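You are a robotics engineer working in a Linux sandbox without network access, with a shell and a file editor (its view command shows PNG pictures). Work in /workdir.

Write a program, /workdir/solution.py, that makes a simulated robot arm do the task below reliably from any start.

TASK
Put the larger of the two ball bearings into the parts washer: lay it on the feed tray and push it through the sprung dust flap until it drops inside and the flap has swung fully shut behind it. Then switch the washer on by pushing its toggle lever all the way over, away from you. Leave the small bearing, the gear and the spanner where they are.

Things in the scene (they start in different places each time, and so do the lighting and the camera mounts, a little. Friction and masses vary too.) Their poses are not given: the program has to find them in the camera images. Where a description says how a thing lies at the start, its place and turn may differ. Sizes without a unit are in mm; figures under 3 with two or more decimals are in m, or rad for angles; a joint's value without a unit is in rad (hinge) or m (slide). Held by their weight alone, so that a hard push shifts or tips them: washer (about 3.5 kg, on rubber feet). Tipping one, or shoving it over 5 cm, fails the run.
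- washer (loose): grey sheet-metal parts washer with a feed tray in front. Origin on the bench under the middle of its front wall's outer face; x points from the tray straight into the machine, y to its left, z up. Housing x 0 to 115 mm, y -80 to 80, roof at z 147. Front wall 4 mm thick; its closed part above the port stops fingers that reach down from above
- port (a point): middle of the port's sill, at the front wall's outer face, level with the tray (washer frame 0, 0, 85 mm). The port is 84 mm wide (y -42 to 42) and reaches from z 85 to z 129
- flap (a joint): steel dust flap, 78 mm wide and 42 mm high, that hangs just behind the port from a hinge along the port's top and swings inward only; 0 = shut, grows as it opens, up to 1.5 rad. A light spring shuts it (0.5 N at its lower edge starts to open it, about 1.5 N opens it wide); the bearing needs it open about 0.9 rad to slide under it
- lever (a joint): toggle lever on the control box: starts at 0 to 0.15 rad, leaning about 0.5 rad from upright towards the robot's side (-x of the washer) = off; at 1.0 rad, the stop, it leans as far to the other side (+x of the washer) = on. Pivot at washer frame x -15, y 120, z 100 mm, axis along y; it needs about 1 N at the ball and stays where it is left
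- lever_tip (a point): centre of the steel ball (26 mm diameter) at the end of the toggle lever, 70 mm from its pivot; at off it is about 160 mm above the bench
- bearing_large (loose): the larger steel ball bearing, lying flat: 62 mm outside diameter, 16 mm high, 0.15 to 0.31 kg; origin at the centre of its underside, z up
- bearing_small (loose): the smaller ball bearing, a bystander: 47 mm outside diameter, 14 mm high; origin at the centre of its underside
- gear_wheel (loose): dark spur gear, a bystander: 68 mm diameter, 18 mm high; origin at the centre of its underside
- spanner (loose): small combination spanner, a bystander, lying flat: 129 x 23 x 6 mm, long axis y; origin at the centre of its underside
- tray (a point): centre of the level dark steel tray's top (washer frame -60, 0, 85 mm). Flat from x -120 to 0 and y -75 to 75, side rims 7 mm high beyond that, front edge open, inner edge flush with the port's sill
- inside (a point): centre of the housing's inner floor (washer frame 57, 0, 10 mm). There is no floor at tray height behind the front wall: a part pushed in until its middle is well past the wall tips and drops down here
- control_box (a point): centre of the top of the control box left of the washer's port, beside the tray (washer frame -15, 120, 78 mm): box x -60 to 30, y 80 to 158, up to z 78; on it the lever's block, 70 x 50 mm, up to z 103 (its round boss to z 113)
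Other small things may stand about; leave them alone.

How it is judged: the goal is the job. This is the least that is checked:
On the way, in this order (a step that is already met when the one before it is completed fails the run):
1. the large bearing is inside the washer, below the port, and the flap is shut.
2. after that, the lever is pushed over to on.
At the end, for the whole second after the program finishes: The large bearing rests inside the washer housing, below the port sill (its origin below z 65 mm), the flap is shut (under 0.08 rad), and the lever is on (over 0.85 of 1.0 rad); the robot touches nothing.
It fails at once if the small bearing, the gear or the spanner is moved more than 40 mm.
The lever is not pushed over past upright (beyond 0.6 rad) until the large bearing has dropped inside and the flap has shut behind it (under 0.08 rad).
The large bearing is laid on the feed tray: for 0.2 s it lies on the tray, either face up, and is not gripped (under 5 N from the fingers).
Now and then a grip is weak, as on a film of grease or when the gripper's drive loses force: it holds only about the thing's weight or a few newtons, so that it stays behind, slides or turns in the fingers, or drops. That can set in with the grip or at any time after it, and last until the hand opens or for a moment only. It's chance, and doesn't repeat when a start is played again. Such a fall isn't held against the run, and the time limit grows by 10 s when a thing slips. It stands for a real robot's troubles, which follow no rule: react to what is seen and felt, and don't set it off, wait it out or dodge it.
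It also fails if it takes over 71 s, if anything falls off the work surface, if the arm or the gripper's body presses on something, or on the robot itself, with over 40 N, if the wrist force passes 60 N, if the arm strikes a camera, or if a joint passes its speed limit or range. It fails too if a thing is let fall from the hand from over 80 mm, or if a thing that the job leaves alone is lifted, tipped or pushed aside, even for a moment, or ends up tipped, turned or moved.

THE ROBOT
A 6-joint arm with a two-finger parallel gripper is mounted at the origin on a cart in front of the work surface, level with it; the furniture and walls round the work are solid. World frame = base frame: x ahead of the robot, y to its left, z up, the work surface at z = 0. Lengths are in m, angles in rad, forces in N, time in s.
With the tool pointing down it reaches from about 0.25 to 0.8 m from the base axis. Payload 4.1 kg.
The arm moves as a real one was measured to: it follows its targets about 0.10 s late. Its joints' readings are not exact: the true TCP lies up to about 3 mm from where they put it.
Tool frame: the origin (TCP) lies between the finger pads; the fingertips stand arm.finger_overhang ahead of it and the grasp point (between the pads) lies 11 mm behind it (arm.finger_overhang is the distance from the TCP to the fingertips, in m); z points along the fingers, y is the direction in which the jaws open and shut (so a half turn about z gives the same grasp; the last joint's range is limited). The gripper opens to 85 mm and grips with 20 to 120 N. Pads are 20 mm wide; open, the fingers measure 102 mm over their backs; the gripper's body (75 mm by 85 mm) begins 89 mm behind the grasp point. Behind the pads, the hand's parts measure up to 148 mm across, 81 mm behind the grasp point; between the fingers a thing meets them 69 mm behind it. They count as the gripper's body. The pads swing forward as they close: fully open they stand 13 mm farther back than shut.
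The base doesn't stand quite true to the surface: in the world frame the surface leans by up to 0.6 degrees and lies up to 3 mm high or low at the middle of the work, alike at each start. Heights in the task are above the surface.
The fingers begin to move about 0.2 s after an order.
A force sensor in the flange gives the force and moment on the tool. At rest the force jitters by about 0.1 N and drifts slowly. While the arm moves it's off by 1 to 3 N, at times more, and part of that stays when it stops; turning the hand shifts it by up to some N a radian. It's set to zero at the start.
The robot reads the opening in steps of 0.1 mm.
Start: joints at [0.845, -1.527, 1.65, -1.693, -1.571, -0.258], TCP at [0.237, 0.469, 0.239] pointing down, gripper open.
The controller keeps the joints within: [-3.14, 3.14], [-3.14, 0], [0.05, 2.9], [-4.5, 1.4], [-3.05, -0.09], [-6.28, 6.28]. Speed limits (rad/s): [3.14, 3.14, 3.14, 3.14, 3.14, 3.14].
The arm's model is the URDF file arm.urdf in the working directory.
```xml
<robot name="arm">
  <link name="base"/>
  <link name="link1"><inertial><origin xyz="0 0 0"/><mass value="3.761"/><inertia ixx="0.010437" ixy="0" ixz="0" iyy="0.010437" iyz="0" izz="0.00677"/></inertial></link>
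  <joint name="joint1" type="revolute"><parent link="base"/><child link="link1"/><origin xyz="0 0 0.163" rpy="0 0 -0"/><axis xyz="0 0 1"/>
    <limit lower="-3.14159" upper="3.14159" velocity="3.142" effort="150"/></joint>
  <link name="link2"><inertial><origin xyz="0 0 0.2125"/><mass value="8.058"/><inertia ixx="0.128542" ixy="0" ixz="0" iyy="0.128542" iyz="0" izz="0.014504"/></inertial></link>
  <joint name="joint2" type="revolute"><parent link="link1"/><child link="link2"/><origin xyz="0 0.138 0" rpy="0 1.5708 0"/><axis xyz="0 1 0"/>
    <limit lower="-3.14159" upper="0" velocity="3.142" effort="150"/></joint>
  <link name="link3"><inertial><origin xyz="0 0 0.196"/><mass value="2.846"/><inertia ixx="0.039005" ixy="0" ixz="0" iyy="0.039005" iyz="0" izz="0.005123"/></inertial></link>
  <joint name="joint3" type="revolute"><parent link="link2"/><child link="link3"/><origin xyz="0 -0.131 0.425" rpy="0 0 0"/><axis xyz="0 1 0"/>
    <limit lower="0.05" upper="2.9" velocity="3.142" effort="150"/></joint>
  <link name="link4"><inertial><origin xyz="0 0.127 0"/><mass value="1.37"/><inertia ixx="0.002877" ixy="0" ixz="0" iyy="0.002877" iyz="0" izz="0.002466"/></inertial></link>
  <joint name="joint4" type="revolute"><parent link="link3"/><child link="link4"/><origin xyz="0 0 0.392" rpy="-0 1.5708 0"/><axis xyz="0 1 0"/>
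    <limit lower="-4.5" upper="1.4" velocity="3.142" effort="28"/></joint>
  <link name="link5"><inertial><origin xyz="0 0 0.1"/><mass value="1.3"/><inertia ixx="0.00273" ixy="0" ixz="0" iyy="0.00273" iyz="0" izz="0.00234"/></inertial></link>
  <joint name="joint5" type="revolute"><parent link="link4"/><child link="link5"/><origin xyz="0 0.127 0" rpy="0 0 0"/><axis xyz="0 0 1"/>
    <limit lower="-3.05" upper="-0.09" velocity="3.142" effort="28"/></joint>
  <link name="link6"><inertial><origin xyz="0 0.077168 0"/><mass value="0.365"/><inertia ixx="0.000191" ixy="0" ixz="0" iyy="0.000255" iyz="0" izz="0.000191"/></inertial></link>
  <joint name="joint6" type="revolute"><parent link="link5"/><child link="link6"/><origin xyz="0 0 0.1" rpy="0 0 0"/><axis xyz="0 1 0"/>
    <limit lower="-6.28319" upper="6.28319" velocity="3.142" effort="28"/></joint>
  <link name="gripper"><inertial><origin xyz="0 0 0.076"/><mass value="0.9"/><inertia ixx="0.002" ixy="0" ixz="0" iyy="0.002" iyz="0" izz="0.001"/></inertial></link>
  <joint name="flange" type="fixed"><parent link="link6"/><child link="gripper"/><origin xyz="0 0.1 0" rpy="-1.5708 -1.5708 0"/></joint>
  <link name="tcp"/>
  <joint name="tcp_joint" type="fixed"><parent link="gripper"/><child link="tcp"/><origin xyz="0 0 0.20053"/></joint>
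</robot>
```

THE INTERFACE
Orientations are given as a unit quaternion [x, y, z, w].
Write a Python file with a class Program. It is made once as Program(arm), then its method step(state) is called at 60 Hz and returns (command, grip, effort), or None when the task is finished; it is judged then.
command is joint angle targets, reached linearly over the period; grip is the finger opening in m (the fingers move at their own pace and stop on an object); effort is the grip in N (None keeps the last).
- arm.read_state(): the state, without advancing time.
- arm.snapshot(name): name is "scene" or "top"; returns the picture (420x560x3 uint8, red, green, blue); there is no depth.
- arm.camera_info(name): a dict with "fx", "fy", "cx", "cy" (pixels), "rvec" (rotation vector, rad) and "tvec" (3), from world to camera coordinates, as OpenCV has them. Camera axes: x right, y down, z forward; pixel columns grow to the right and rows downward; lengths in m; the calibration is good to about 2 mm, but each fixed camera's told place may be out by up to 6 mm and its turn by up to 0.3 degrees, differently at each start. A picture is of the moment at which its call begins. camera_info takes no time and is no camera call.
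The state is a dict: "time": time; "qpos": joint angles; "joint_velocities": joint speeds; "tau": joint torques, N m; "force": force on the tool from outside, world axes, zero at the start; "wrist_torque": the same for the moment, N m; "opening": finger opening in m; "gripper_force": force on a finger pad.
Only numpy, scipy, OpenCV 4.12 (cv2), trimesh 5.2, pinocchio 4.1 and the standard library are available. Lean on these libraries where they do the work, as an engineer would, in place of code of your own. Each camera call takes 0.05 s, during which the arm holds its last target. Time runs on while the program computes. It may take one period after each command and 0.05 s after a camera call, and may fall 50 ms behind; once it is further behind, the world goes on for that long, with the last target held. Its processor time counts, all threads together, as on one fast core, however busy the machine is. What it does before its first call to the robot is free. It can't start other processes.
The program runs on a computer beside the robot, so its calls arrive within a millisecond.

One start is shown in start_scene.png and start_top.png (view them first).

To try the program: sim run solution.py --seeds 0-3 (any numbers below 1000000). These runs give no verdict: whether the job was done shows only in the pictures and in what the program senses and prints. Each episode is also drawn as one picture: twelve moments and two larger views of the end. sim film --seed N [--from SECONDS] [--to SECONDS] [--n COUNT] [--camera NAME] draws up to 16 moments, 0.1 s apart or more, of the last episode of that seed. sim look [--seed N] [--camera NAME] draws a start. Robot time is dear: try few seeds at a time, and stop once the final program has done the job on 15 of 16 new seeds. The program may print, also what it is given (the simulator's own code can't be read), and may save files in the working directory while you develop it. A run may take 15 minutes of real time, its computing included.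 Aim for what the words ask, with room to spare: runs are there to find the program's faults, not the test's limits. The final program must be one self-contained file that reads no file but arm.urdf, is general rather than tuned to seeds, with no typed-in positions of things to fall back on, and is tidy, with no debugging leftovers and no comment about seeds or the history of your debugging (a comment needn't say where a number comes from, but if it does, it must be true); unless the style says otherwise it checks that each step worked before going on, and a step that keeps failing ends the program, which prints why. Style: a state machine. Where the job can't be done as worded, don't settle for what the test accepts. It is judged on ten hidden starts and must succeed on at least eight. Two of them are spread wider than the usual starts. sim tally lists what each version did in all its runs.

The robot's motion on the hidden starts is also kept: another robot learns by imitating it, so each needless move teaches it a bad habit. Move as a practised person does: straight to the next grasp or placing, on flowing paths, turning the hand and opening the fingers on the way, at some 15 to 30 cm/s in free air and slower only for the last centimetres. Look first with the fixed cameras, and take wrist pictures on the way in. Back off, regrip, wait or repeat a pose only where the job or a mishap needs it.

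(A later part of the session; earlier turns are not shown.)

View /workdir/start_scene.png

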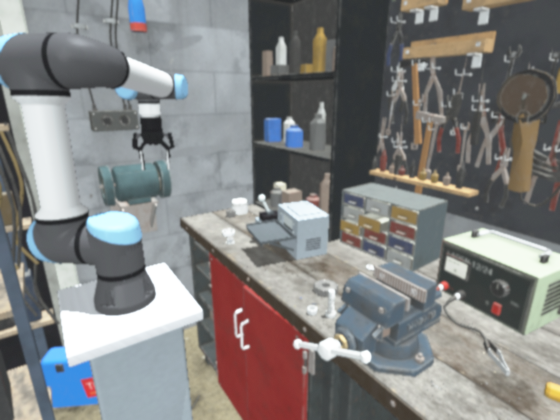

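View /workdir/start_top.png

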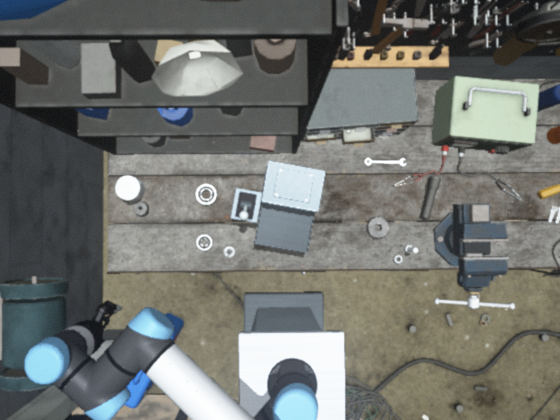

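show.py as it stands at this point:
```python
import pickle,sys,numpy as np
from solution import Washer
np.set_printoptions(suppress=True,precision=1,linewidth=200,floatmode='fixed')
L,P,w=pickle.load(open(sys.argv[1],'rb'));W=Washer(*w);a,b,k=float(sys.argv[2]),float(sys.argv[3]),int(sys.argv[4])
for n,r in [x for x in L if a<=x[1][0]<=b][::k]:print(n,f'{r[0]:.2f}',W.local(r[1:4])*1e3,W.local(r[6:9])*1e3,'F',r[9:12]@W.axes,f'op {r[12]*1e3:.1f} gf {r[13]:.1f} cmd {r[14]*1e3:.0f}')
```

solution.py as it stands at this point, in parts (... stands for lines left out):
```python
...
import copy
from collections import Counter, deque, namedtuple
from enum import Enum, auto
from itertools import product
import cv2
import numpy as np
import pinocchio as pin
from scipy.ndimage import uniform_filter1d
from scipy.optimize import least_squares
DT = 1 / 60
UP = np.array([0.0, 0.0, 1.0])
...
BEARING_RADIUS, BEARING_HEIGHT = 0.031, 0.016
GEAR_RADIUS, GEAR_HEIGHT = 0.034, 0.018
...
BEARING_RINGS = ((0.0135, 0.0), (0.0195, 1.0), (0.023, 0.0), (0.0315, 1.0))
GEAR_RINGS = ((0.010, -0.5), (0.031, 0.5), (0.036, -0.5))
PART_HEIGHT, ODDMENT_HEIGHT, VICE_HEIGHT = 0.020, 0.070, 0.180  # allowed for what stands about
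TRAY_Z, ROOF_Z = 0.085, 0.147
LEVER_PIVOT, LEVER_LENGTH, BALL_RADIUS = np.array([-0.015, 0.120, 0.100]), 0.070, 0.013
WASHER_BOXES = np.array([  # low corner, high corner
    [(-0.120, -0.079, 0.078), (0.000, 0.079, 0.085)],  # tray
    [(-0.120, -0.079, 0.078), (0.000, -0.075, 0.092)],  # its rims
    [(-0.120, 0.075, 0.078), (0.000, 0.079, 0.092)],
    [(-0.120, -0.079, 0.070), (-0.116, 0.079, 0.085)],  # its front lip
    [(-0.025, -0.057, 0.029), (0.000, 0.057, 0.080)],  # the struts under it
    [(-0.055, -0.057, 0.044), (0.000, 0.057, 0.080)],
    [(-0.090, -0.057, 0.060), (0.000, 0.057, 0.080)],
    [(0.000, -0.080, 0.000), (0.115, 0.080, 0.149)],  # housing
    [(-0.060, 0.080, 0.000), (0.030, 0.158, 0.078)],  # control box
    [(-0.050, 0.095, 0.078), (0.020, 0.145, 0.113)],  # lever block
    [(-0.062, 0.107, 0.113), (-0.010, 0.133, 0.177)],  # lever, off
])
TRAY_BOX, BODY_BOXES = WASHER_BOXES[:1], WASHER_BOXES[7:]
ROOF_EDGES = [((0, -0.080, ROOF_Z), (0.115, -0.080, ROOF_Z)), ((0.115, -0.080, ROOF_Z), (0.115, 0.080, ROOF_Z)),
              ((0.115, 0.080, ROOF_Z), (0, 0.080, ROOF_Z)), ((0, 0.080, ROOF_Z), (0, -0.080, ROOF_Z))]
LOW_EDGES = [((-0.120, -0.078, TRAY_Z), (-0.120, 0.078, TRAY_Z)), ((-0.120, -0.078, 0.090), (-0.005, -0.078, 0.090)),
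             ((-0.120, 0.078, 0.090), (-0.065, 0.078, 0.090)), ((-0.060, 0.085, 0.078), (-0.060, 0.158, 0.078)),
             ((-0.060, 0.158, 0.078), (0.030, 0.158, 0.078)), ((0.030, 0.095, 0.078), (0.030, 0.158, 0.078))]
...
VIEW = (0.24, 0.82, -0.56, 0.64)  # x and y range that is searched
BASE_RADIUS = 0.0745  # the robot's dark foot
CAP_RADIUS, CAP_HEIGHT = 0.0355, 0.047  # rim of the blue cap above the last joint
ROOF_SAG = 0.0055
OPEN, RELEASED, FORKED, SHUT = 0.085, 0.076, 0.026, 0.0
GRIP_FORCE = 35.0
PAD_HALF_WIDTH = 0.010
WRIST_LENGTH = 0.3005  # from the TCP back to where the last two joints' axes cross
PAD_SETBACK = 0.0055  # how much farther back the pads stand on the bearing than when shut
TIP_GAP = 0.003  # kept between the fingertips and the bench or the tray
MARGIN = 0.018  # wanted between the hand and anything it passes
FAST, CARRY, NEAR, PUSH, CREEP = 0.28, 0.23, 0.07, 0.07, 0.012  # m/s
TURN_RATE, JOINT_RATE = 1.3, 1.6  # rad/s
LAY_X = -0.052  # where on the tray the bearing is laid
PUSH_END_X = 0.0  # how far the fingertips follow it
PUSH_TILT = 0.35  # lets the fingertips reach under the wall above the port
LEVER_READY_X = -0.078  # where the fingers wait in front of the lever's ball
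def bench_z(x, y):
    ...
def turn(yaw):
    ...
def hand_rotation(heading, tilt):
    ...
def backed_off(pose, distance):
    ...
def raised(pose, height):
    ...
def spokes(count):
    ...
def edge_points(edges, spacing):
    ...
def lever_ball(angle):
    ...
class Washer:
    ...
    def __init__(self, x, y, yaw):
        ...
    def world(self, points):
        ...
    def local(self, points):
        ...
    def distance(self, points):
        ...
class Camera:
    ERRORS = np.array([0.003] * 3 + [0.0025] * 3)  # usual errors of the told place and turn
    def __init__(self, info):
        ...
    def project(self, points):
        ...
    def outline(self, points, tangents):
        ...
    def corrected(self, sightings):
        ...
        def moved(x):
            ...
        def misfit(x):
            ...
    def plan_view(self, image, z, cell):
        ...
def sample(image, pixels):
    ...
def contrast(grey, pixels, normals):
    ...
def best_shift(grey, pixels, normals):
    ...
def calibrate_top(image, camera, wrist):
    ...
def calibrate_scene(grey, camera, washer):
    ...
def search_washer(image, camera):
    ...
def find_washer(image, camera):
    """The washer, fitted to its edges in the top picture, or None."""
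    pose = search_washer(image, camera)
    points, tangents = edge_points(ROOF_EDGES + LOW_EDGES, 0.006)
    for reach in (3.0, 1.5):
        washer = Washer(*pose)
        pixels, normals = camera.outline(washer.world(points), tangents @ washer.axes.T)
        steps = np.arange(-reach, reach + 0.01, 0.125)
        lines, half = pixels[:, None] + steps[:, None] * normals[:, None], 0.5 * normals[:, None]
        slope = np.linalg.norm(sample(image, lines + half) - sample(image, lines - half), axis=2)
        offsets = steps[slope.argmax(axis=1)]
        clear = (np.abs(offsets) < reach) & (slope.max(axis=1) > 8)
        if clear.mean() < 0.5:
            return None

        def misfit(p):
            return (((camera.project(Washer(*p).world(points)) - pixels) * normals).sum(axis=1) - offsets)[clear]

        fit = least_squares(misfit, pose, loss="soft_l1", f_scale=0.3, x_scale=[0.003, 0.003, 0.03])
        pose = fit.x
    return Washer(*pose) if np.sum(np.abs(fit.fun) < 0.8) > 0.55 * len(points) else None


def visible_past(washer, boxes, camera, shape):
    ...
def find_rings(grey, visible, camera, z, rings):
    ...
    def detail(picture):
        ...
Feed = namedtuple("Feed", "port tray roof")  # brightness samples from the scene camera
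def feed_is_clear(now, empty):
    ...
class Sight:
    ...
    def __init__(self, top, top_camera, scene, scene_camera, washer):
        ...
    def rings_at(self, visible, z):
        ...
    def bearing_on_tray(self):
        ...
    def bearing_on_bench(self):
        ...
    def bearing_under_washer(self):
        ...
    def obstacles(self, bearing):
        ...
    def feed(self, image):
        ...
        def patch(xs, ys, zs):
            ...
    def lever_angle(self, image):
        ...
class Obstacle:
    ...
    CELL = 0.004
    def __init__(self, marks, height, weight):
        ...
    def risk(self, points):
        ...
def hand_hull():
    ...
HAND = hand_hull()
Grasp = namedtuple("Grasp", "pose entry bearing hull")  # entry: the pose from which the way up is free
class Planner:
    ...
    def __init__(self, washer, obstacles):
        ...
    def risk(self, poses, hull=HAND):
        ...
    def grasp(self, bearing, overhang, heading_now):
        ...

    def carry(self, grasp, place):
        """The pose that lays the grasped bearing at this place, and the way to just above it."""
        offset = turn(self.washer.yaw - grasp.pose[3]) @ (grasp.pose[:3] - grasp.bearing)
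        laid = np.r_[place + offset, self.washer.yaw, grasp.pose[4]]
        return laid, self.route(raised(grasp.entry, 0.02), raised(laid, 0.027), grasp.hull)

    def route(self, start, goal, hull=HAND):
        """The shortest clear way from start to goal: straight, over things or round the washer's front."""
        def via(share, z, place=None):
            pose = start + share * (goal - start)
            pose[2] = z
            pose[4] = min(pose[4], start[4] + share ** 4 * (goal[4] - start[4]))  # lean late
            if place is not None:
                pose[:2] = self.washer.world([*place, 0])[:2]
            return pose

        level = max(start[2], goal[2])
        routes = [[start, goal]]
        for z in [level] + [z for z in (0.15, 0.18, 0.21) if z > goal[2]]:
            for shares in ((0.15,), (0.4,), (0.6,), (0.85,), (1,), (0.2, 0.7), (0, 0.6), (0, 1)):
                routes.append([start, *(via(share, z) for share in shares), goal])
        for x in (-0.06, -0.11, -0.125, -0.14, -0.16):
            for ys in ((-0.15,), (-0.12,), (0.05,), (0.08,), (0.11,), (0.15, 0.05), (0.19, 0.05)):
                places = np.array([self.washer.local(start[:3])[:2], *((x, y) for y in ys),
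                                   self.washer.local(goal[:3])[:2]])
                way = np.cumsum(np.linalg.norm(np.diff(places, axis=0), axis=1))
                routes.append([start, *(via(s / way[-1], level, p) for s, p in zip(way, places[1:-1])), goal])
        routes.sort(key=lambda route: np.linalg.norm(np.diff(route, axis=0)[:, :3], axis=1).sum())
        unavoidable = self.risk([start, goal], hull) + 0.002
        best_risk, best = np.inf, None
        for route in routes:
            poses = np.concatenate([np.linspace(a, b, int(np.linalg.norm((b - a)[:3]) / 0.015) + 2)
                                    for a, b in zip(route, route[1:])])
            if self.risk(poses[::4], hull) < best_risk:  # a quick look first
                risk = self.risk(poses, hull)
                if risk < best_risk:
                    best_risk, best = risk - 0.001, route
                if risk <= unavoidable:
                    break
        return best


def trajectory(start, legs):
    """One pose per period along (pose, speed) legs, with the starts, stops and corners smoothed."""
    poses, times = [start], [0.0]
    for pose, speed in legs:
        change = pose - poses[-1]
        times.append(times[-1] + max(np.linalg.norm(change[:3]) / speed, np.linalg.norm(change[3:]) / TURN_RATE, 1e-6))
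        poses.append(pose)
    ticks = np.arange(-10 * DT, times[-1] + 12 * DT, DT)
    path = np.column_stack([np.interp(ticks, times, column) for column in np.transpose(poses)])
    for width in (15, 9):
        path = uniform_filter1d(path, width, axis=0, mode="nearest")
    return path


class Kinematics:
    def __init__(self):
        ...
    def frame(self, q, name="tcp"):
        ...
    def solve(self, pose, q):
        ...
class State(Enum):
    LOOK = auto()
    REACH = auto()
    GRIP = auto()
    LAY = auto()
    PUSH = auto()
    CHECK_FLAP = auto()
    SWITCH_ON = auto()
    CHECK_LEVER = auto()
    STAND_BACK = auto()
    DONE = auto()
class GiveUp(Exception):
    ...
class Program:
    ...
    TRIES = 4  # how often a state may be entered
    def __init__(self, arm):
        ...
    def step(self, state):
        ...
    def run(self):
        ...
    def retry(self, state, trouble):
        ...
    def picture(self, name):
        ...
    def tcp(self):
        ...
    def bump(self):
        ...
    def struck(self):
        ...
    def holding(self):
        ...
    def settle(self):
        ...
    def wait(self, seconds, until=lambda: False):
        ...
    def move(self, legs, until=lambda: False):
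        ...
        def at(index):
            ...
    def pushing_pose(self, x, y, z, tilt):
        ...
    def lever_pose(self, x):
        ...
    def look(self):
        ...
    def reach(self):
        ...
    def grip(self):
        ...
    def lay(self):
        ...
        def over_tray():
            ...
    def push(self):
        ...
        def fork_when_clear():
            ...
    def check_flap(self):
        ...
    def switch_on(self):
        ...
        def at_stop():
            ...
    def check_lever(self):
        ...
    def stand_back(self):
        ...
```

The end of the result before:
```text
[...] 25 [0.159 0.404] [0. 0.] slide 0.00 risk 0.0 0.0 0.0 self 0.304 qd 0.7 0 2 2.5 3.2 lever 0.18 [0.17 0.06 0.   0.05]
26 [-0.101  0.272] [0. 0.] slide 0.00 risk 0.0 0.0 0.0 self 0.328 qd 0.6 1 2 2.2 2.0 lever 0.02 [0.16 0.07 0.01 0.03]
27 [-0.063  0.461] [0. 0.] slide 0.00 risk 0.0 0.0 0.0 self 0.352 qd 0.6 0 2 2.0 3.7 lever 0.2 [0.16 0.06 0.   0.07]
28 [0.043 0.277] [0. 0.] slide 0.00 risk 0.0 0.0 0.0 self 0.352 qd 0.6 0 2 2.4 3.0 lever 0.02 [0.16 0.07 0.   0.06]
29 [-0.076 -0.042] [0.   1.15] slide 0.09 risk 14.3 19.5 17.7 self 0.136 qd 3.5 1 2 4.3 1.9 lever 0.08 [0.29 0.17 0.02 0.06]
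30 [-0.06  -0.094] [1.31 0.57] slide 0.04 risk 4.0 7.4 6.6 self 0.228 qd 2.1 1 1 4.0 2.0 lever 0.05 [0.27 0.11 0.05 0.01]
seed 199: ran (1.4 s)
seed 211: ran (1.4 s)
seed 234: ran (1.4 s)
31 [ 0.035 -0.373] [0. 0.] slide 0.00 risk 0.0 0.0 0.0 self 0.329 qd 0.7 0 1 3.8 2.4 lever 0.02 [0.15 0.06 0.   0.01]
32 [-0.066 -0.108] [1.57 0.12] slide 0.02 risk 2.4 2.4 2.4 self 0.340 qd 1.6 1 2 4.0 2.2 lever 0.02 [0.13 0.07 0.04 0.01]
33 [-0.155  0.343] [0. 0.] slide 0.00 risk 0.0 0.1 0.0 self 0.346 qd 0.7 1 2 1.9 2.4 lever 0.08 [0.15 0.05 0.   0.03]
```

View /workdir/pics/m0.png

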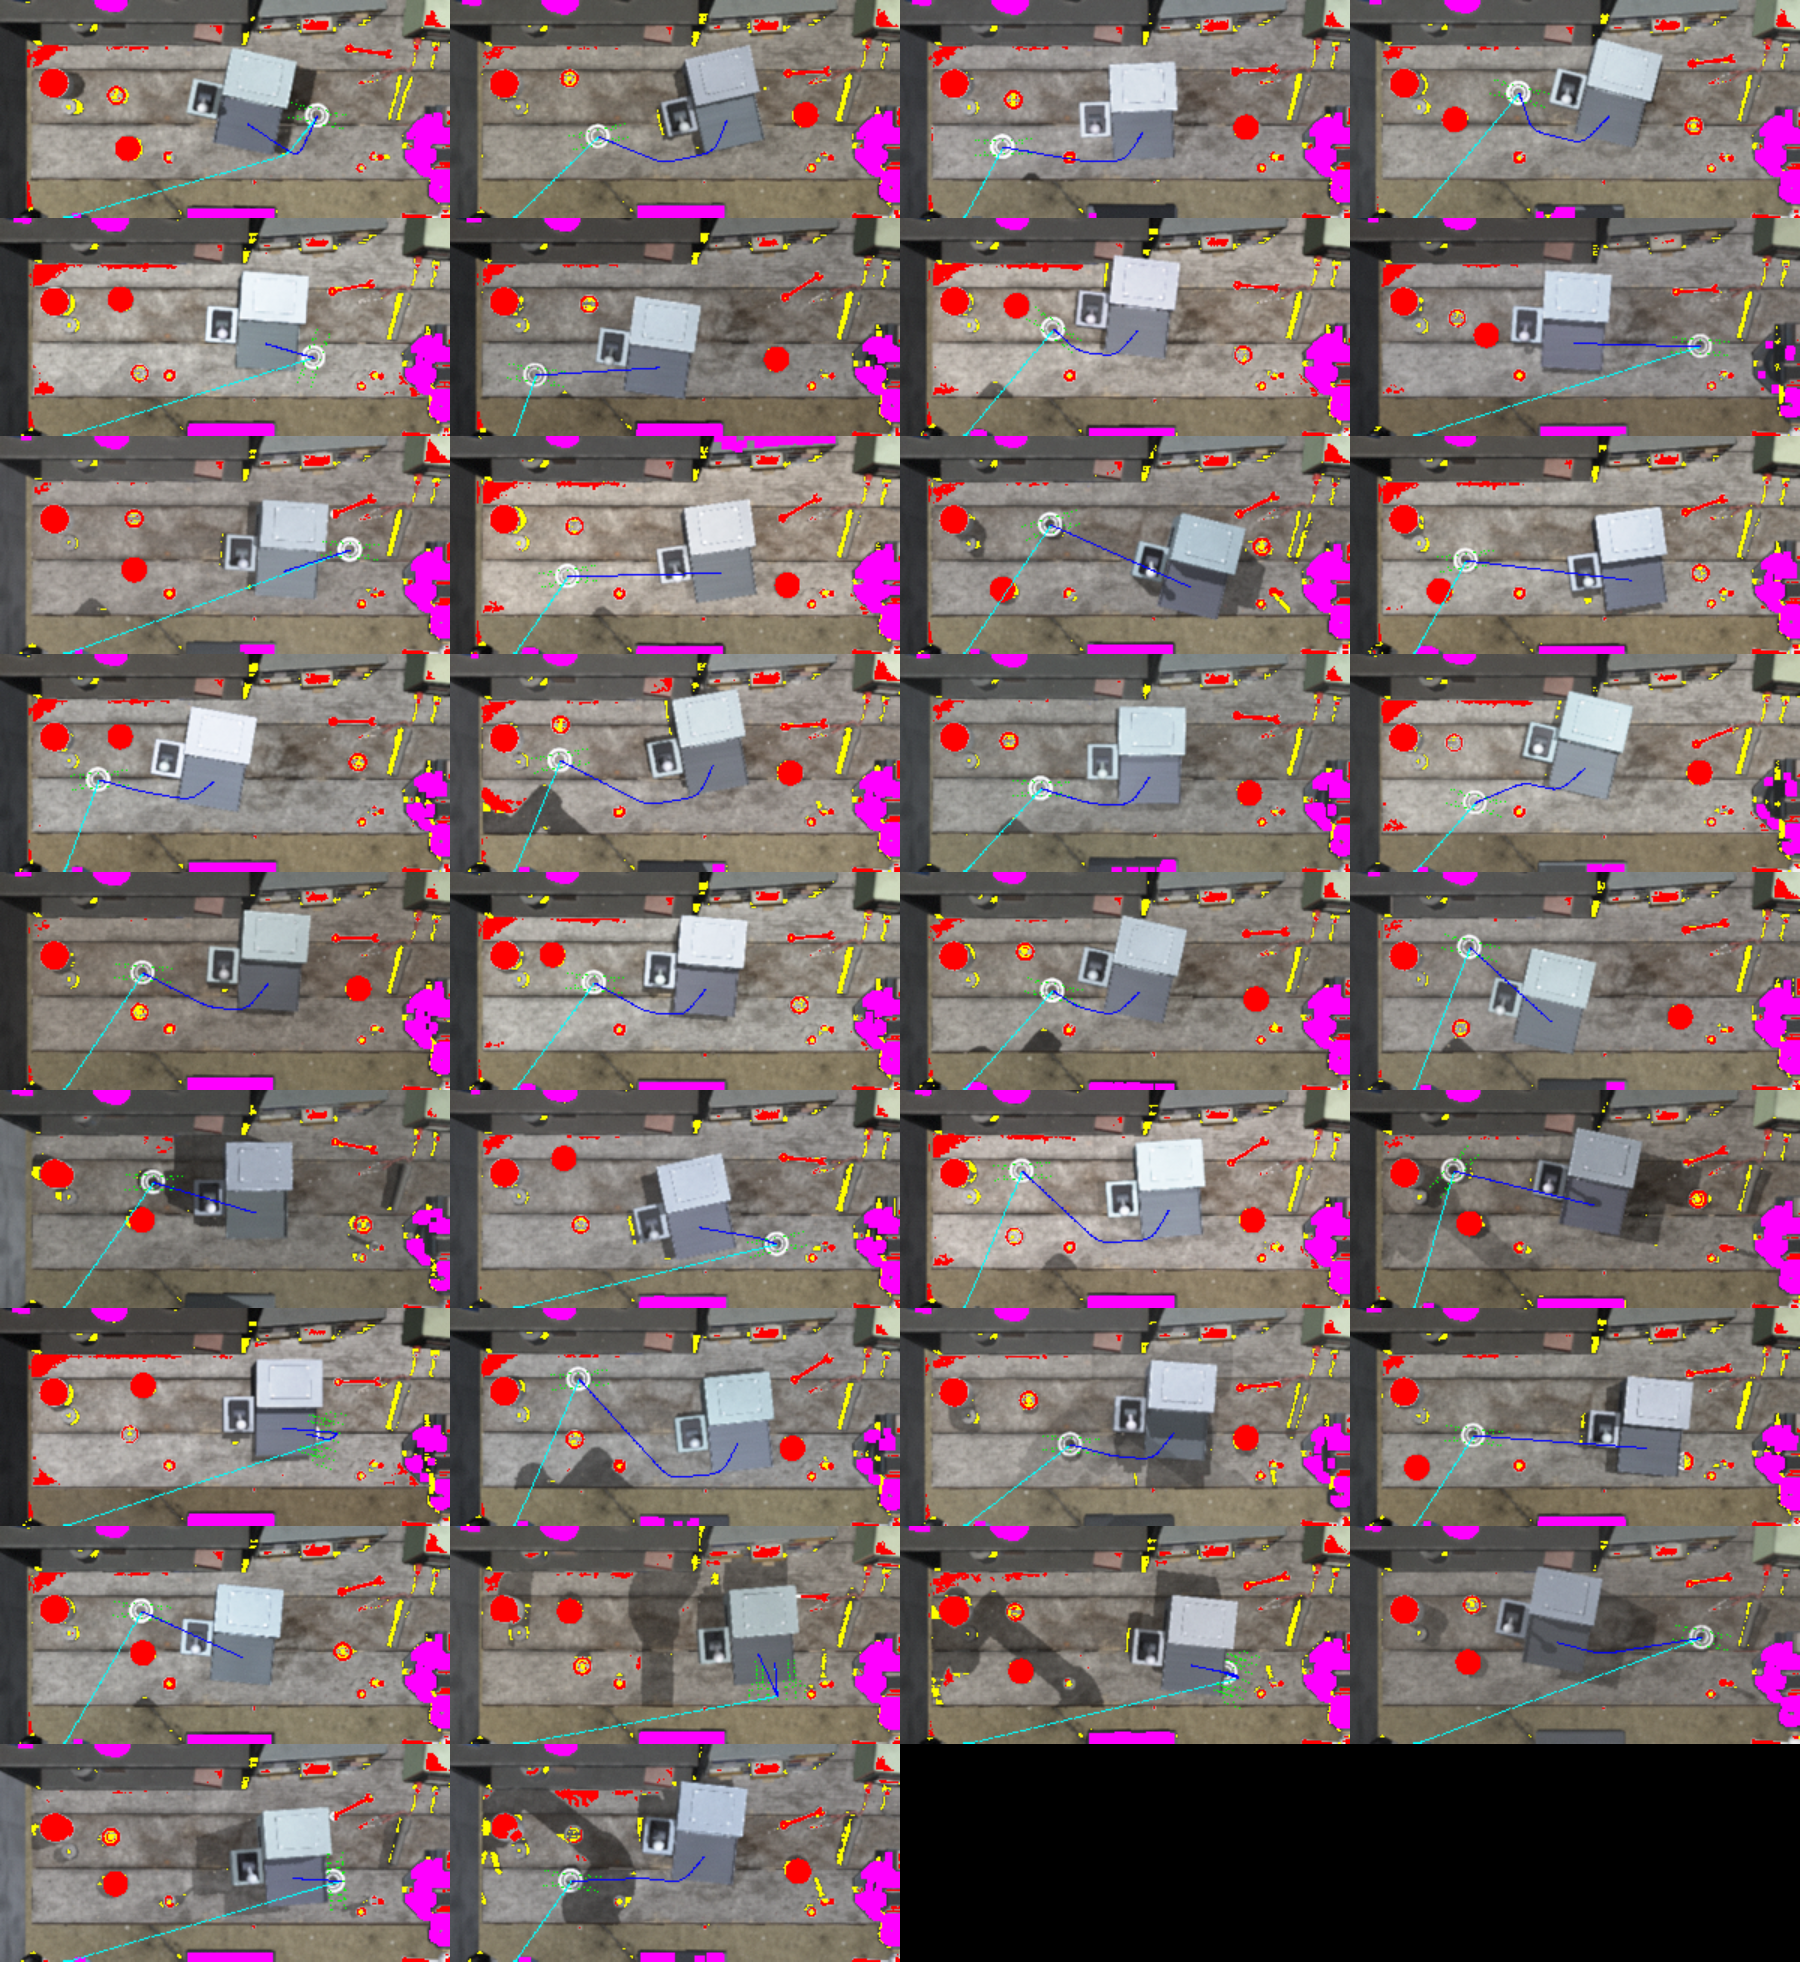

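```bash
cd /workdir; python - <<'E'
s=open('solution.py').read()
def rep(a,b):
    global s
    assert s.count(a)==1,a
    s=s.replace(a,b)
def between(a,b,new):
    global s
    i=s.index(a);j=s.index(b,i);s=s[:i]+new+s[j:]
between("    def route(self","def trajectory",'''    def candidate_routes(self, start, goal):
        """Ways from start to goal: straight, over things, and round the washer's front."""
        def via(share, z, place=None):
            pose = start + share * (goal - start)
            pose[2] = z
            pose[4] = min(pose[4], start[4] + share ** 4 * (goal[4] - start[4]))  # lean late
            if place is not None:
                pose[:2] = self.washer.world([*place, 0])[:2]
            return pose

        yield [start, goal]
        level = max(start[2], goal[2])
        for z in [level] + [z for z in (0.15, 0.18, 0.21) if z > goal[2]]:
            for shares in ((0.15,), (0.4,), (0.6,), (0.85,), (1,), (0.2, 0.7), (0.3, 0.9), (0, 0.6), (0, 1)):
                yield [start, *(via(share, z) for share in shares), goal]
        for x, ys in product((-0.06, -0.11, -0.125, -0.14, -0.16),
                             ((-0.15,), (-0.12,), (0.05,), (0.08,), (0.11,), (0.15, 0.05), (0.19, 0.05))):
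            places = [self.washer.local(start[:3])[:2], *((x, y) for y in ys), self.washer.local(goal[:3])[:2]]
            way = np.cumsum(np.linalg.norm(np.diff(places, axis=0), axis=1))
            vias = [via(done / way[-1], level, place) for done, place in zip(way, places[1:-1])]
            yield [start, *vias, goal]
            if start[2] < level:
                climb = 0.6 * start + 0.4 * vias[0]
                yield [start, raised(climb, level - climb[2]), *vias, goal]

    def route(self, start, goal, hull=HAND):
        """The way from start to goal that is best for its length and its risk."""
        def length(route):
            return np.linalg.norm(np.diff(route, axis=0)[:, :3], axis=1).sum()

        def penalty(poses):
            return 0.05 * (max(self.risk(poses, hull) - unavoidable, 0) / 0.003) ** 2

        unavoidable = self.risk([start, goal], hull)
        best_cost, best = np.inf, None
        for route in sorted(self.candidate_routes(start, goal), key=length):
            if length(route) > best_cost:
                break
            poses = np.concatenate([np.linspace(a, b, int(length([a, b]) / 0.015) + 2)
                                    for a, b in zip(route, route[1:])])
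            if length(route) + penalty(poses[::4]) < best_cost:  # a quick look first
                cost = length(route) + penalty(poses)
                if cost < best_cost:
                    best_cost, best = cost, route
        return best


''')
rep("> 0.55 * len(points)","> 0.45 * len(points)")
open('solution.py','w').write(s)
E
OMP_NUM_THREADS=1 python t5.py | cut -d' ' -f1,9-; cat solution.py wrap.txt > dev.py; sim run dev.py --seeds 24-27
```

```text
0 risk 0.0 0.0 1.7 self 0.354 qd 0.8 1 2 3.8 1.7 lever 0.1 [0.17 0.06 0.06 0.02]
1 risk 0.0 0.0 0.0 self 0.316 qd 0.6 0 2 2.1 2.5 lever 0.1 [0.15 0.06 0.   0.07]
2 risk 0.0 0.0 0.0 self 0.318 qd 0.7 0 2 1.8 2.5 lever 0.15 [0.15 0.06 0.   0.07]
3 risk 0.0 0.0 0.0 self 0.347 qd 0.5 0 3 2.5 2.2 lever 0.02 [0.15 0.06 0.   0.06]
4 0.00 risk 0.0 0.0 0.6 self 0.331 qd 1.6 1 2 3.6 1.9 lever 0.12 [0.15 0.06 0.06 0.01]
5 risk 0.0 0.0 1.3 self 0.315 qd 1.0 0 2 1.8 2.3 lever 0.02 [0.15 0.06 0.   0.06]
6 ] slide 0.00 risk 0.0 0.0 0.3 self 0.349 qd 0.9 0 2 2.3 1.9 lever 0.05 [0.12 0.05 0.   0.03]
7 0.0 0.0 0.6 self 0.317 qd 0.8 0 1 3.8 2.1 lever 0.05 [0.12 0.05 0.   0.01]
8 0.00 risk 2.4 2.4 4.6 self 0.353 qd 0.8 1 2 4.2 1.8 lever 0.05 [0.12 0.05 0.05 0.02]
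9 risk 0.0 0.4 0.0 self 0.303 qd 0.6 1 3 1.9 2.7 lever 0.08 [0.12 0.04 0.   0.05]
10 ] slide 0.00 risk 1.1 1.9 5.4 self 0.303 qd 0.7 1 2 2.5 2.8 lever 0.08 [0.12 0.04 0.01 0.12]
11 0.0 1.0 0.0 self 0.291 qd 0.7 1 3 2.0 3.0 lever 0.18 [0.12 0.04 0.   0.05]
12  ] slide 0.00 risk 0.0 0.0 0.0 self 0.340 qd 0.6 0 2 1.9 2.2 lever 0.15 [0.12 0.04 0.   0.03]
13 0.0 0.0 0.0 self 0.334 qd 0.5 0 2 2.1 2.8 lever 0.15 [0.12 0.04 0.   0.04]
14 risk 0.0 0.0 0.0 self 0.330 qd 0.6 0 2 2.1 2.1 lever 0.02 [0.14 0.05 0.   0.04]
15 0.00 risk 0.0 0.0 0.0 self 0.349 qd 0.8 1 2 1.9 2.1 lever 0.12 [0.12 0.05 0.01 0.04]
16 risk 0.0 0.0 0.0 self 0.345 qd 0.5 0 2 2.3 2.4 lever 0.1 [0.12 0.04 0.   0.04]
17 risk 0.0 0.0 1.5 self 0.339 qd 0.5 0 2 2.2 2.2 lever 0.08 [0.12 0.06 0.   0.06]
18 risk 0.0 0.0 0.0 self 0.344 qd 0.5 1 2 2.2 1.9 lever 0.08 [0.13 0.05 0.   0.04]
19 0.0 0.0 2.4 self 0.335 qd 0.6 0 2 2.4 2.6 lever 0.0 [0.13 0.04 0.   0.05]
20 3.0 3.7 5.1 self 0.330 qd 0.6 0 3 2.4 2.5 lever 0.05 [0.12 0.04 0.   0.06]
21 0.0 0.0 0.3 self 0.320 qd 0.8 1 2 3.5 1.7 lever 0.12 [0.13 0.05 0.01 0.01]
22 0.0 0.0 0.0 self 0.328 qd 0.6 0 2 2.4 2.9 lever 0.05 [0.13 0.05 0.   0.06]
23 slide 0.00 risk 0.6 1.8 5.4 self 0.342 qd 0.6 1 3 2.3 2.7 lever 0.08 [0.14 0.06 0.01 0.14]
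24 risk 10.3 12.5 11.3 self 0.202 qd 2.4 1 2 4.2 2.2 lever 0.08 [0.23 0.13 0.04 0.02]
25 0.0 0.0 0.0 self 0.304 qd 0.7 0 2 2.5 3.2 lever 0.18 [0.14 0.05 0.   0.06]
26 risk 0.0 0.0 0.0 self 0.328 qd 0.6 1 2 2.2 2.0 lever 0.02 [0.14 0.05 0.   0.05]
27 risk 0.0 0.0 0.0 self 0.315 qd 0.6 0 2 2.0 2.9 lever 0.2 [0.13 0.05 0.   0.06]
28 0.0 0.0 0.6 self 0.352 qd 0.6 0 2 2.4 2.6 lever 0.02 [0.13 0.06 0.   0.07]
29 0.09 risk 14.3 19.5 17.7 self 0.136 qd 3.5 1 2 4.3 1.9 lever 0.08 [0.27 0.16 0.02 0.02]
30 risk 4.0 5.6 5.5 self 0.228 qd 2.1 2 2 4.0 2.0 lever 0.05 [0.22 0.1  0.05 0.01]
31 risk 0.0 0.0 0.0 self 0.329 qd 0.7 0 1 3.8 2.4 lever 0.02 [0.17 0.06 0.   0.02]
32 2.4 2.4 2.4 self 0.340 qd 1.6 2 2 4.0 2.2 lever 0.02 [0.17 0.09 0.09 0.02]
33 risk 0.0 0.1 0.0 self 0.346 qd 0.7 1 2 1.9 2.4 lever 0.08 [0.17 0.06 0.01 0.07]
seed 24: ran (16.04 s, 0.36 s of it while the program computed)
  peaks (forces smoothed over 0.04 s; joint_speed as a share of its limit): {'wrist_N': 11.13, 'joint_speed': 0.51}
  printed:
    washer [ 0.547 -0.115 -0.002] -0.0 bearing [-0.064 -0.068  0.   ] grasp [1.31 0.8 ]
    tray_z 86.0
    lever stop at 2.9
    lever seen 0.9750000000000001
    Done: the bearing is in the washer, the flap is shut and the lever is on.
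    LOOK@0.0 REACH@0.0 GRIP@4.5 LAY@5.0 PUSH@8.2 CHECK_FLAP@10.8 SWITCH_ON@12.0 CHECK_LEVER@13.9 [('REACH', 0.47)] data/run_16680_4924.pkl
seed 25: ran (13.85 s, 0.18 s of it while the program computed)
  peaks (forces smoothed over 0.04 s; joint_speed as a share of its limit): {'wrist_N': 14.56, 'joint_speed': 0.32}
  printed:
    washer [ 0.538 -0.094 -0.002] -0.07 bearing [-0.101  0.272  0.001] grasp [0. 0.]
    tray_z 83.9
    lever stop at 2.7
    lever seen 0.9750000000000001
    Done: the bearing is in the washer, the flap is shut and the lever is on.
    LOOK@0.0 REACH@0.0 GRIP@2.6 LAY@3.1 PUSH@6.1 CHECK_FLAP@8.6 SWITCH_ON@9.8 CHECK_LEVER@11.8 [('REACH', 0.22)] data/run_16677_4926.pkl
seed 26: ran (15.07 s, 0.1 s of it while the program computed)
  peaks (forces smoothed over 0.04 s; joint_speed as a share of its limit): {'wrist_N': 12.17, 'joint_speed': 0.29}
  printed:
    washer [ 0.508 -0.122 -0.002] 0.09 bearing [0.159 0.404 0.002] grasp [0. 0.]
    tray_z 83.8
    lever stop at 2.3
    lever seen 1.0
    Done: the bearing is in the washer, the flap is shut and the lever is on.
    LOOK@0.0 REACH@0.0 GRIP@2.7 LAY@3.2 PUSH@7.4 CHECK_FLAP@9.8 SWITCH_ON@11.1 CHECK_LEVER@13.0 [('REACH', 0.21), ('GRIP', 0.05)] data/run_16682_4927.pkl
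seed 27: ran (14.35 s, 0.1 s of it while the program computed)
  peaks (forces smoothed over 0.04 s; joint_speed as a share of its limit): {'wrist_N': 12.53, 'joint_speed': 0.31}
  printed:
    washer [ 0.498 -0.156 -0.002] -0.1 bearing [-0.063  0.461  0.002] grasp [0. 0.]
    tray_z 83.9
    lever stop at 2.4
    lever seen 1.0
    Done: the bearing is in the washer, the flap is shut and the lever is on.
    LOOK@0.0 REACH@0.0 GRIP@2.3 LAY@2.8 PUSH@6.7 CHECK_FLAP@9.1 SWITCH_ON@10.4 CHECK_LEVER@12.2 [('REACH', 0.2), ('GRIP', 0.05)] data/run_16676_4928.pkl
seed 24 drawn, picture: /workdir/pics/film_47_24.png
seed 25 drawn, picture: /workdir/pics/film_47_25.png
seed 26 drawn, picture: /workdir/pics/film_47_26.png
seed 27 drawn, picture: /workdir/pics/film_47_27.png
4 run
```

```bash
cd /workdir; python show.py data/run_16680_4924.pkl 4.2 9.8 6; sim run dev.py --seeds 111,187,211,234
```

View /workdir/pics/film_47_24.png

```text
REACH 4.21 [-65.0 -71.8  15.3] [-67.3 -80.2  19.0] F [-0.7 -0.9 -0.7] op 85.0 gf 0.0 cmd 85
REACH 4.31 [-63.7 -66.9  13.2] [-65.3 -72.5  15.7] F [-1.1 -0.8 -0.9] op 85.0 gf 0.0 cmd 85
REACH 4.41 [-63.0 -64.4  12.2] [-63.9 -67.4  13.5] F [-0.9 -0.4 -1.0] op 85.0 gf 0.0 cmd 85
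REACH 4.51 [-62.9 -63.9  11.9] [-63.2 -64.8  12.4] F [-0.3 -1.3 -1.1] op 85.0 gf 0.0 cmd 85
GRIP 4.61 [-62.9 -63.9  11.9] [-63.0 -64.0  12.0] F [-0.6 -1.1 -1.1] op 85.0 gf 0.0 cmd 0
GRIP 4.71 [-62.9 -63.9  11.9] [-62.9 -63.9  11.9] F [-0.8 -1.4 -1.1] op 85.0 gf 0.0 cmd 0
GRIP 4.81 [-62.9 -63.9  11.9] [-62.9 -63.9  11.9] F [-0.6 -1.2 -1.2] op 76.6 gf 0.0 cmd 0
GRIP 4.91 [-62.9 -63.9  11.9] [-62.8 -64.0  12.0] F [-0.9 -1.3 -1.3] op 61.6 gf 0.0 cmd 0
GRIP 5.01 [-62.9 -63.9  11.9] [-62.7 -64.0  12.4] F [-1.8 -1.6  9.7] op 58.0 gf 35.8 cmd 0
LAY 5.11 [-63.3 -65.3  12.5] [-62.7 -64.1  12.5] F [-1.1 -0.3  7.5] op 57.9 gf 36.1 cmd 0
LAY 5.21 [-64.8 -71.1  15.0] [-63.4 -65.5  12.7] F [-0.9 -0.1 -3.6] op 57.8 gf 37.6 cmd 0
LAY 5.31 [-67.7 -81.9  19.7] [-65.0 -70.9  14.9] F [ 0.2  0.5 -3.8] op 57.8 gf 37.6 cmd 0
LAY 5.41 [-71.3 -95.1  25.4] [-67.7 -81.2  19.3] F [ 0.0 -0.5 -3.4] op 57.8 gf 37.6 cmd 0
LAY 5.51 [ -74.7 -107.9   31.9] [-71.1 -94.1  24.8] F [-1.0  0.2 -4.2] op 57.8 gf 37.7 cmd 0
LAY 5.61 [ -77.2 -117.2   42.9] [ -74.4 -106.6   31.5] F [-0.5 -0.9 -4.8] op 57.8 gf 37.7 cmd 0
LAY 5.71 [ -78.3 -121.3   60.7] [ -77.0 -116.0   42.4] F [-0.5 -1.6 -4.0] op 57.8 gf 37.6 cmd 0
LAY 5.81 [ -78.4 -121.9   82.9] [ -78.2 -120.6   59.4] F [-0.2 -0.8 -4.9] op 57.8 gf 37.6 cmd 0
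LAY 5.91 [ -78.2 -120.9  104.1] [ -78.4 -121.8   81.0] F [-1.0 -0.7 -3.1] op 57.8 gf 37.7 cmd 0
LAY 6.01 [ -77.0 -116.2  118.2] [ -78.0 -121.0  101.7] F [ 0.2 -1.9 -2.8] op 57.8 gf 37.7 cmd 0
LAY 6.11 [ -74.7 -106.9  123.5] [ -76.7 -116.6  116.1] F [ 0.4 -2.4 -2.3] op 57.8 gf 37.7 cmd 0
LAY 6.21 [-71.7 -95.0 123.9] [ -74.5 -107.8  122.3] F [-1.2 -2.4 -3.0] op 57.8 gf 37.7 cmd 0
LAY 6.31 [-68.6 -82.9 123.9] [-71.8 -96.3 123.4] F [-0.5 -0.5 -3.9] op 57.8 gf 37.7 cmd 0
LAY 6.41 [-65.7 -71.1 123.9] [-68.8 -84.3 123.5] F [-0.6 -0.4 -3.5] op 57.8 gf 37.7 cmd 0
LAY 6.51 [-63.0 -60.6 123.9] [-65.9 -72.5 123.4] F [-1.3  0.4 -3.0] op 57.8 gf 37.7 cmd 0
LAY 6.61 [-60.6 -51.1 123.9] [-63.3 -61.8 123.4] F [ 0.5  0.0 -3.7] op 57.8 gf 37.7 cmd 0
LAY 6.71 [-58.4 -42.3 123.9] [-60.9 -52.2 123.4] F [-1.0  0.7 -2.8] op 57.8 gf 37.7 cmd 0
LAY 6.81 [-56.3 -34.0 123.9] [-58.7 -43.3 123.3] F [-1.1  0.7 -4.3] op 57.8 gf 37.7 cmd 0
LAY 6.91 [-54.3 -26.0 123.9] [-56.6 -34.8 123.3] F [ 0.5  1.1 -3.4] op 57.8 gf 37.7 cmd 0
LAY 7.01 [-52.3 -18.0 123.9] [-54.6 -26.7 123.2] F [-1.0  1.6 -3.1] op 57.8 gf 37.7 cmd 0
LAY 7.11 [-50.3 -10.0 123.3] [-52.6 -18.7 123.1] F [-0.1  1.4 -2.2] op 57.8 gf 37.7 cmd 0
LAY 7.21 [-48.5  -2.9 120.6] [-50.6 -10.6 122.3] F [-0.1  1.2 -2.9] op 57.8 gf 37.7 cmd 0
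LAY 7.31 [-47.8  -0.2 115.1] [-48.9  -3.6 119.8] F [-0.1  2.4 -3.4] op 57.8 gf 37.7 cmd 0
LAY 7.41 [-47.8  -0.0 108.5] [-48.1  -0.3 114.9] F [-0.1  1.9 -3.4] op 57.8 gf 37.7 cmd 0
LAY 7.51 [-47.8  -0.0 103.2] [-47.9   0.2 108.7] F [ 0.4  1.3 -3.3] op 57.8 gf 37.7 cmd 0
LAY 7.61 [-47.8  -0.0 100.1] [-48.0   0.1 103.4] F [ 0.5  1.1 -3.1] op 57.8 gf 37.7 cmd 0
LAY 7.71 [-47.8  -0.0  98.6] [-47.9   0.1 100.1] F [ 0.3  1.0 -3.2] op 57.8 gf 37.7 cmd 0
LAY 7.81 [-47.8  -0.0  97.4] [-48.0   0.1  98.4] F [-0.2  1.4 -3.4] op 57.8 gf 37.7 cmd 0
LAY 7.91 [-47.8   0.0  98.1] [-47.7   0.0  97.7] F [-1.0  1.5  4.3] op 57.8 gf 38.2 cmd 0
LAY 8.01 [-47.8   0.0  98.1] [-47.8   0.0  98.0] F [ 0.9  1.1 -1.2] op 57.8 gf 37.8 cmd 76
LAY 8.11 [-47.8   0.0  98.1] [-47.9   0.0  98.0] F [ 0.8  0.9 -1.3] op 57.8 gf 37.7 cmd 76
LAY 8.21 [-47.8   0.0  98.1] [-47.9   0.1  97.9] F [-0.4  1.2 -1.9] op 61.3 gf 0.0 cmd 76
PUSH 8.31 [-48.7   0.0  98.1] [-47.9   0.1  98.0] F [-0.1  1.3 -0.5] op 75.2 gf 0.0 cmd 76
PUSH 8.41 [-53.5   0.0  98.3] [-49.1   0.1  97.8] F [ 0.1  1.1 -1.3] op 76.0 gf 0.0 cmd 76
PUSH 8.51 [-62.9   0.0  98.6] [-53.8  -0.0  97.5] F [ 0.1  1.9 -1.2] op 76.0 gf 0.0 cmd 76
PUSH 8.61 [-74.0   0.0  98.9] [-62.2  -0.2  97.8] F [ 0.2  1.9 -0.9] op 76.0 gf 0.0 cmd 26
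PUSH 8.71 [-86.5   0.0  99.3] [-72.9  -0.3  98.3] F [ 0.6  1.6 -0.6] op 76.0 gf 0.0 cmd 26
PUSH 8.81 [-97.3   0.0  99.7] [-84.9  -0.3  98.9] F [ 1.2  1.5 -0.7] op 72.5 gf 0.0 cmd 26
PUSH 8.91 [-103.5    0.0   99.9] [-95.5  -0.3  99.7] F [ 0.8  2.0 -0.2] op 57.6 gf 0.0 cmd 26
PUSH 9.01 [-105.1    0.0   99.9] [-102.0   -0.1  100.1] F [ 1.3  2.0 -0.1] op 42.6 gf 0.0 cmd 26
PUSH 9.11 [-105.0    0.0   99.9] [-104.4   -0.0  100.1] F [ 0.7  1.8 -0.1] op 27.6 gf 0.0 cmd 26
PUSH 9.21 [-103.2    0.0   99.9] [-104.7    0.0  100.0] F [ 0.7  1.2 -0.2] op 26.0 gf 0.0 cmd 26
PUSH 9.31 [-98.8   0.0  99.9] [-103.1    0.0   99.9] F [ 0.4  1.7 -0.6] op 26.0 gf 0.0 cmd 26
PUSH 9.41 [-92.3   0.0  99.9] [-98.9  -0.0 100.0] F [-0.0  1.5  0.4] op 26.0 gf 0.0 cmd 26
PUSH 9.51 [-85.3  -0.0  99.9] [-92.7  -0.0 100.0] F [0.3 1.1 0.0] op 26.0 gf 0.0 cmd 26
PUSH 9.61 [-78.3  -0.0  99.9] [-85.9  -0.0  99.9] F [-0.2  1.4 -0.5] op 26.0 gf 0.3 cmd 26
PUSH 9.71 [-71.3  -0.0  99.9] [-78.9  -0.0  99.9] F [-1.0  1.0  0.4] op 26.0 gf 0.3 cmd 26
seed 111: ran (16.43 s, 0.35 s of it while the program computed)
  peaks (forces smoothed over 0.04 s; joint_speed as a share of its limit): {'wrist_N': 4.6, 'joint_speed': 0.52}
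  printed:
    washer [ 0.522 -0.18  -0.002] 0.07 bearing [-0.076 -0.042  0.   ] grasp [0.   1.15]
    tray_z 86.0
    lever stop at 2.4
    lever seen 1.0
    Done: the bearing is in the washer, the flap is shut and the lever is on.
    LOOK@0.0 REACH@0.0 GRIP@4.7 LAY@5.2 PUSH@8.4 CHECK_FLAP@11.2 SWITCH_ON@12.5 CHECK_LEVER@14.3 [('REACH', 0.61)] data/run_16738_5013.pkl
seed 187: ran (15.59 s, 0.33 s of it while the program computed)
  peaks (forces smoothed over 0.04 s; joint_speed as a share of its limit): {'wrist_N': 15.77, 'joint_speed': 0.51}
  printed:
    washer [ 0.496 -0.142 -0.002] -0.11 bearing [-0.06  -0.094  0.   ] grasp [1.31 0.57]
    tray_z 86.1
    lever stop at 2.1
    lever seen 1.0
    Done: the bearing is in the washer, the flap is shut and the lever is on.
    LOOK@0.0 REACH@0.0 GRIP@4.4 LAY@4.9 PUSH@7.9 CHECK_FLAP@10.4 SWITCH_ON@11.6 CHECK_LEVER@13.5 [('REACH', 0.58)] data/run_16733_5012.pkl
seed 211: ran (15.61 s, 0.24 s of it while the program computed)
  peaks (forces smoothed over 0.04 s; joint_speed as a share of its limit): {'wrist_N': 14.74, 'joint_speed': 0.49}
  printed:
    washer [ 0.512 -0.138 -0.002] 0.06 bearing [-0.066 -0.108 -0.001] grasp [1.57 0.12]
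    tray_z 84.5
    lever stop at 2.1
    lever seen 0.9500000000000001
    Done: the bearing is in the washer, the flap is shut and the lever is on.
    LOOK@0.0 REACH@0.0 GRIP@4.3 LAY@4.8 PUSH@7.9 CHECK_FLAP@10.4 SWITCH_ON@11.7 CHECK_LEVER@13.5 [('REACH', 0.28)] data/run_16733_5014.pkl
seed 234: ran (13.7 s, 0.22 s of it while the program computed)
  peaks (forces smoothed over 0.04 s; joint_speed as a share of its limit): {'wrist_N': 13.0, 'joint_speed': 0.34}
  printed:
    washer [ 0.569 -0.043 -0.002] -0.11 bearing [-0.155  0.343  0.002] grasp [0. 0.]
    tray_z 84.0
    lever stop at 1.5
    lever seen 1.0
    Done: the bearing is in the washer, the flap is shut and the lever is on.
    LOOK@0.0 REACH@0.0 GRIP@2.3 LAY@2.8 PUSH@6.1 CHECK_FLAP@8.5 SWITCH_ON@9.8 CHECK_LEVER@11.6 [('REACH', 0.2), ('GRIP', 0.08)] data/run_16730_5016.pkl
seed 111 drawn, picture: /workdir/pics/film_51_111.png
seed 187 drawn, picture: /workdir/pics/film_51_187.png
seed 211 drawn, picture: /workdir/pics/film_51_211.png
seed 234 drawn, picture: /workdir/pics/film_51_234.png
4 run
```

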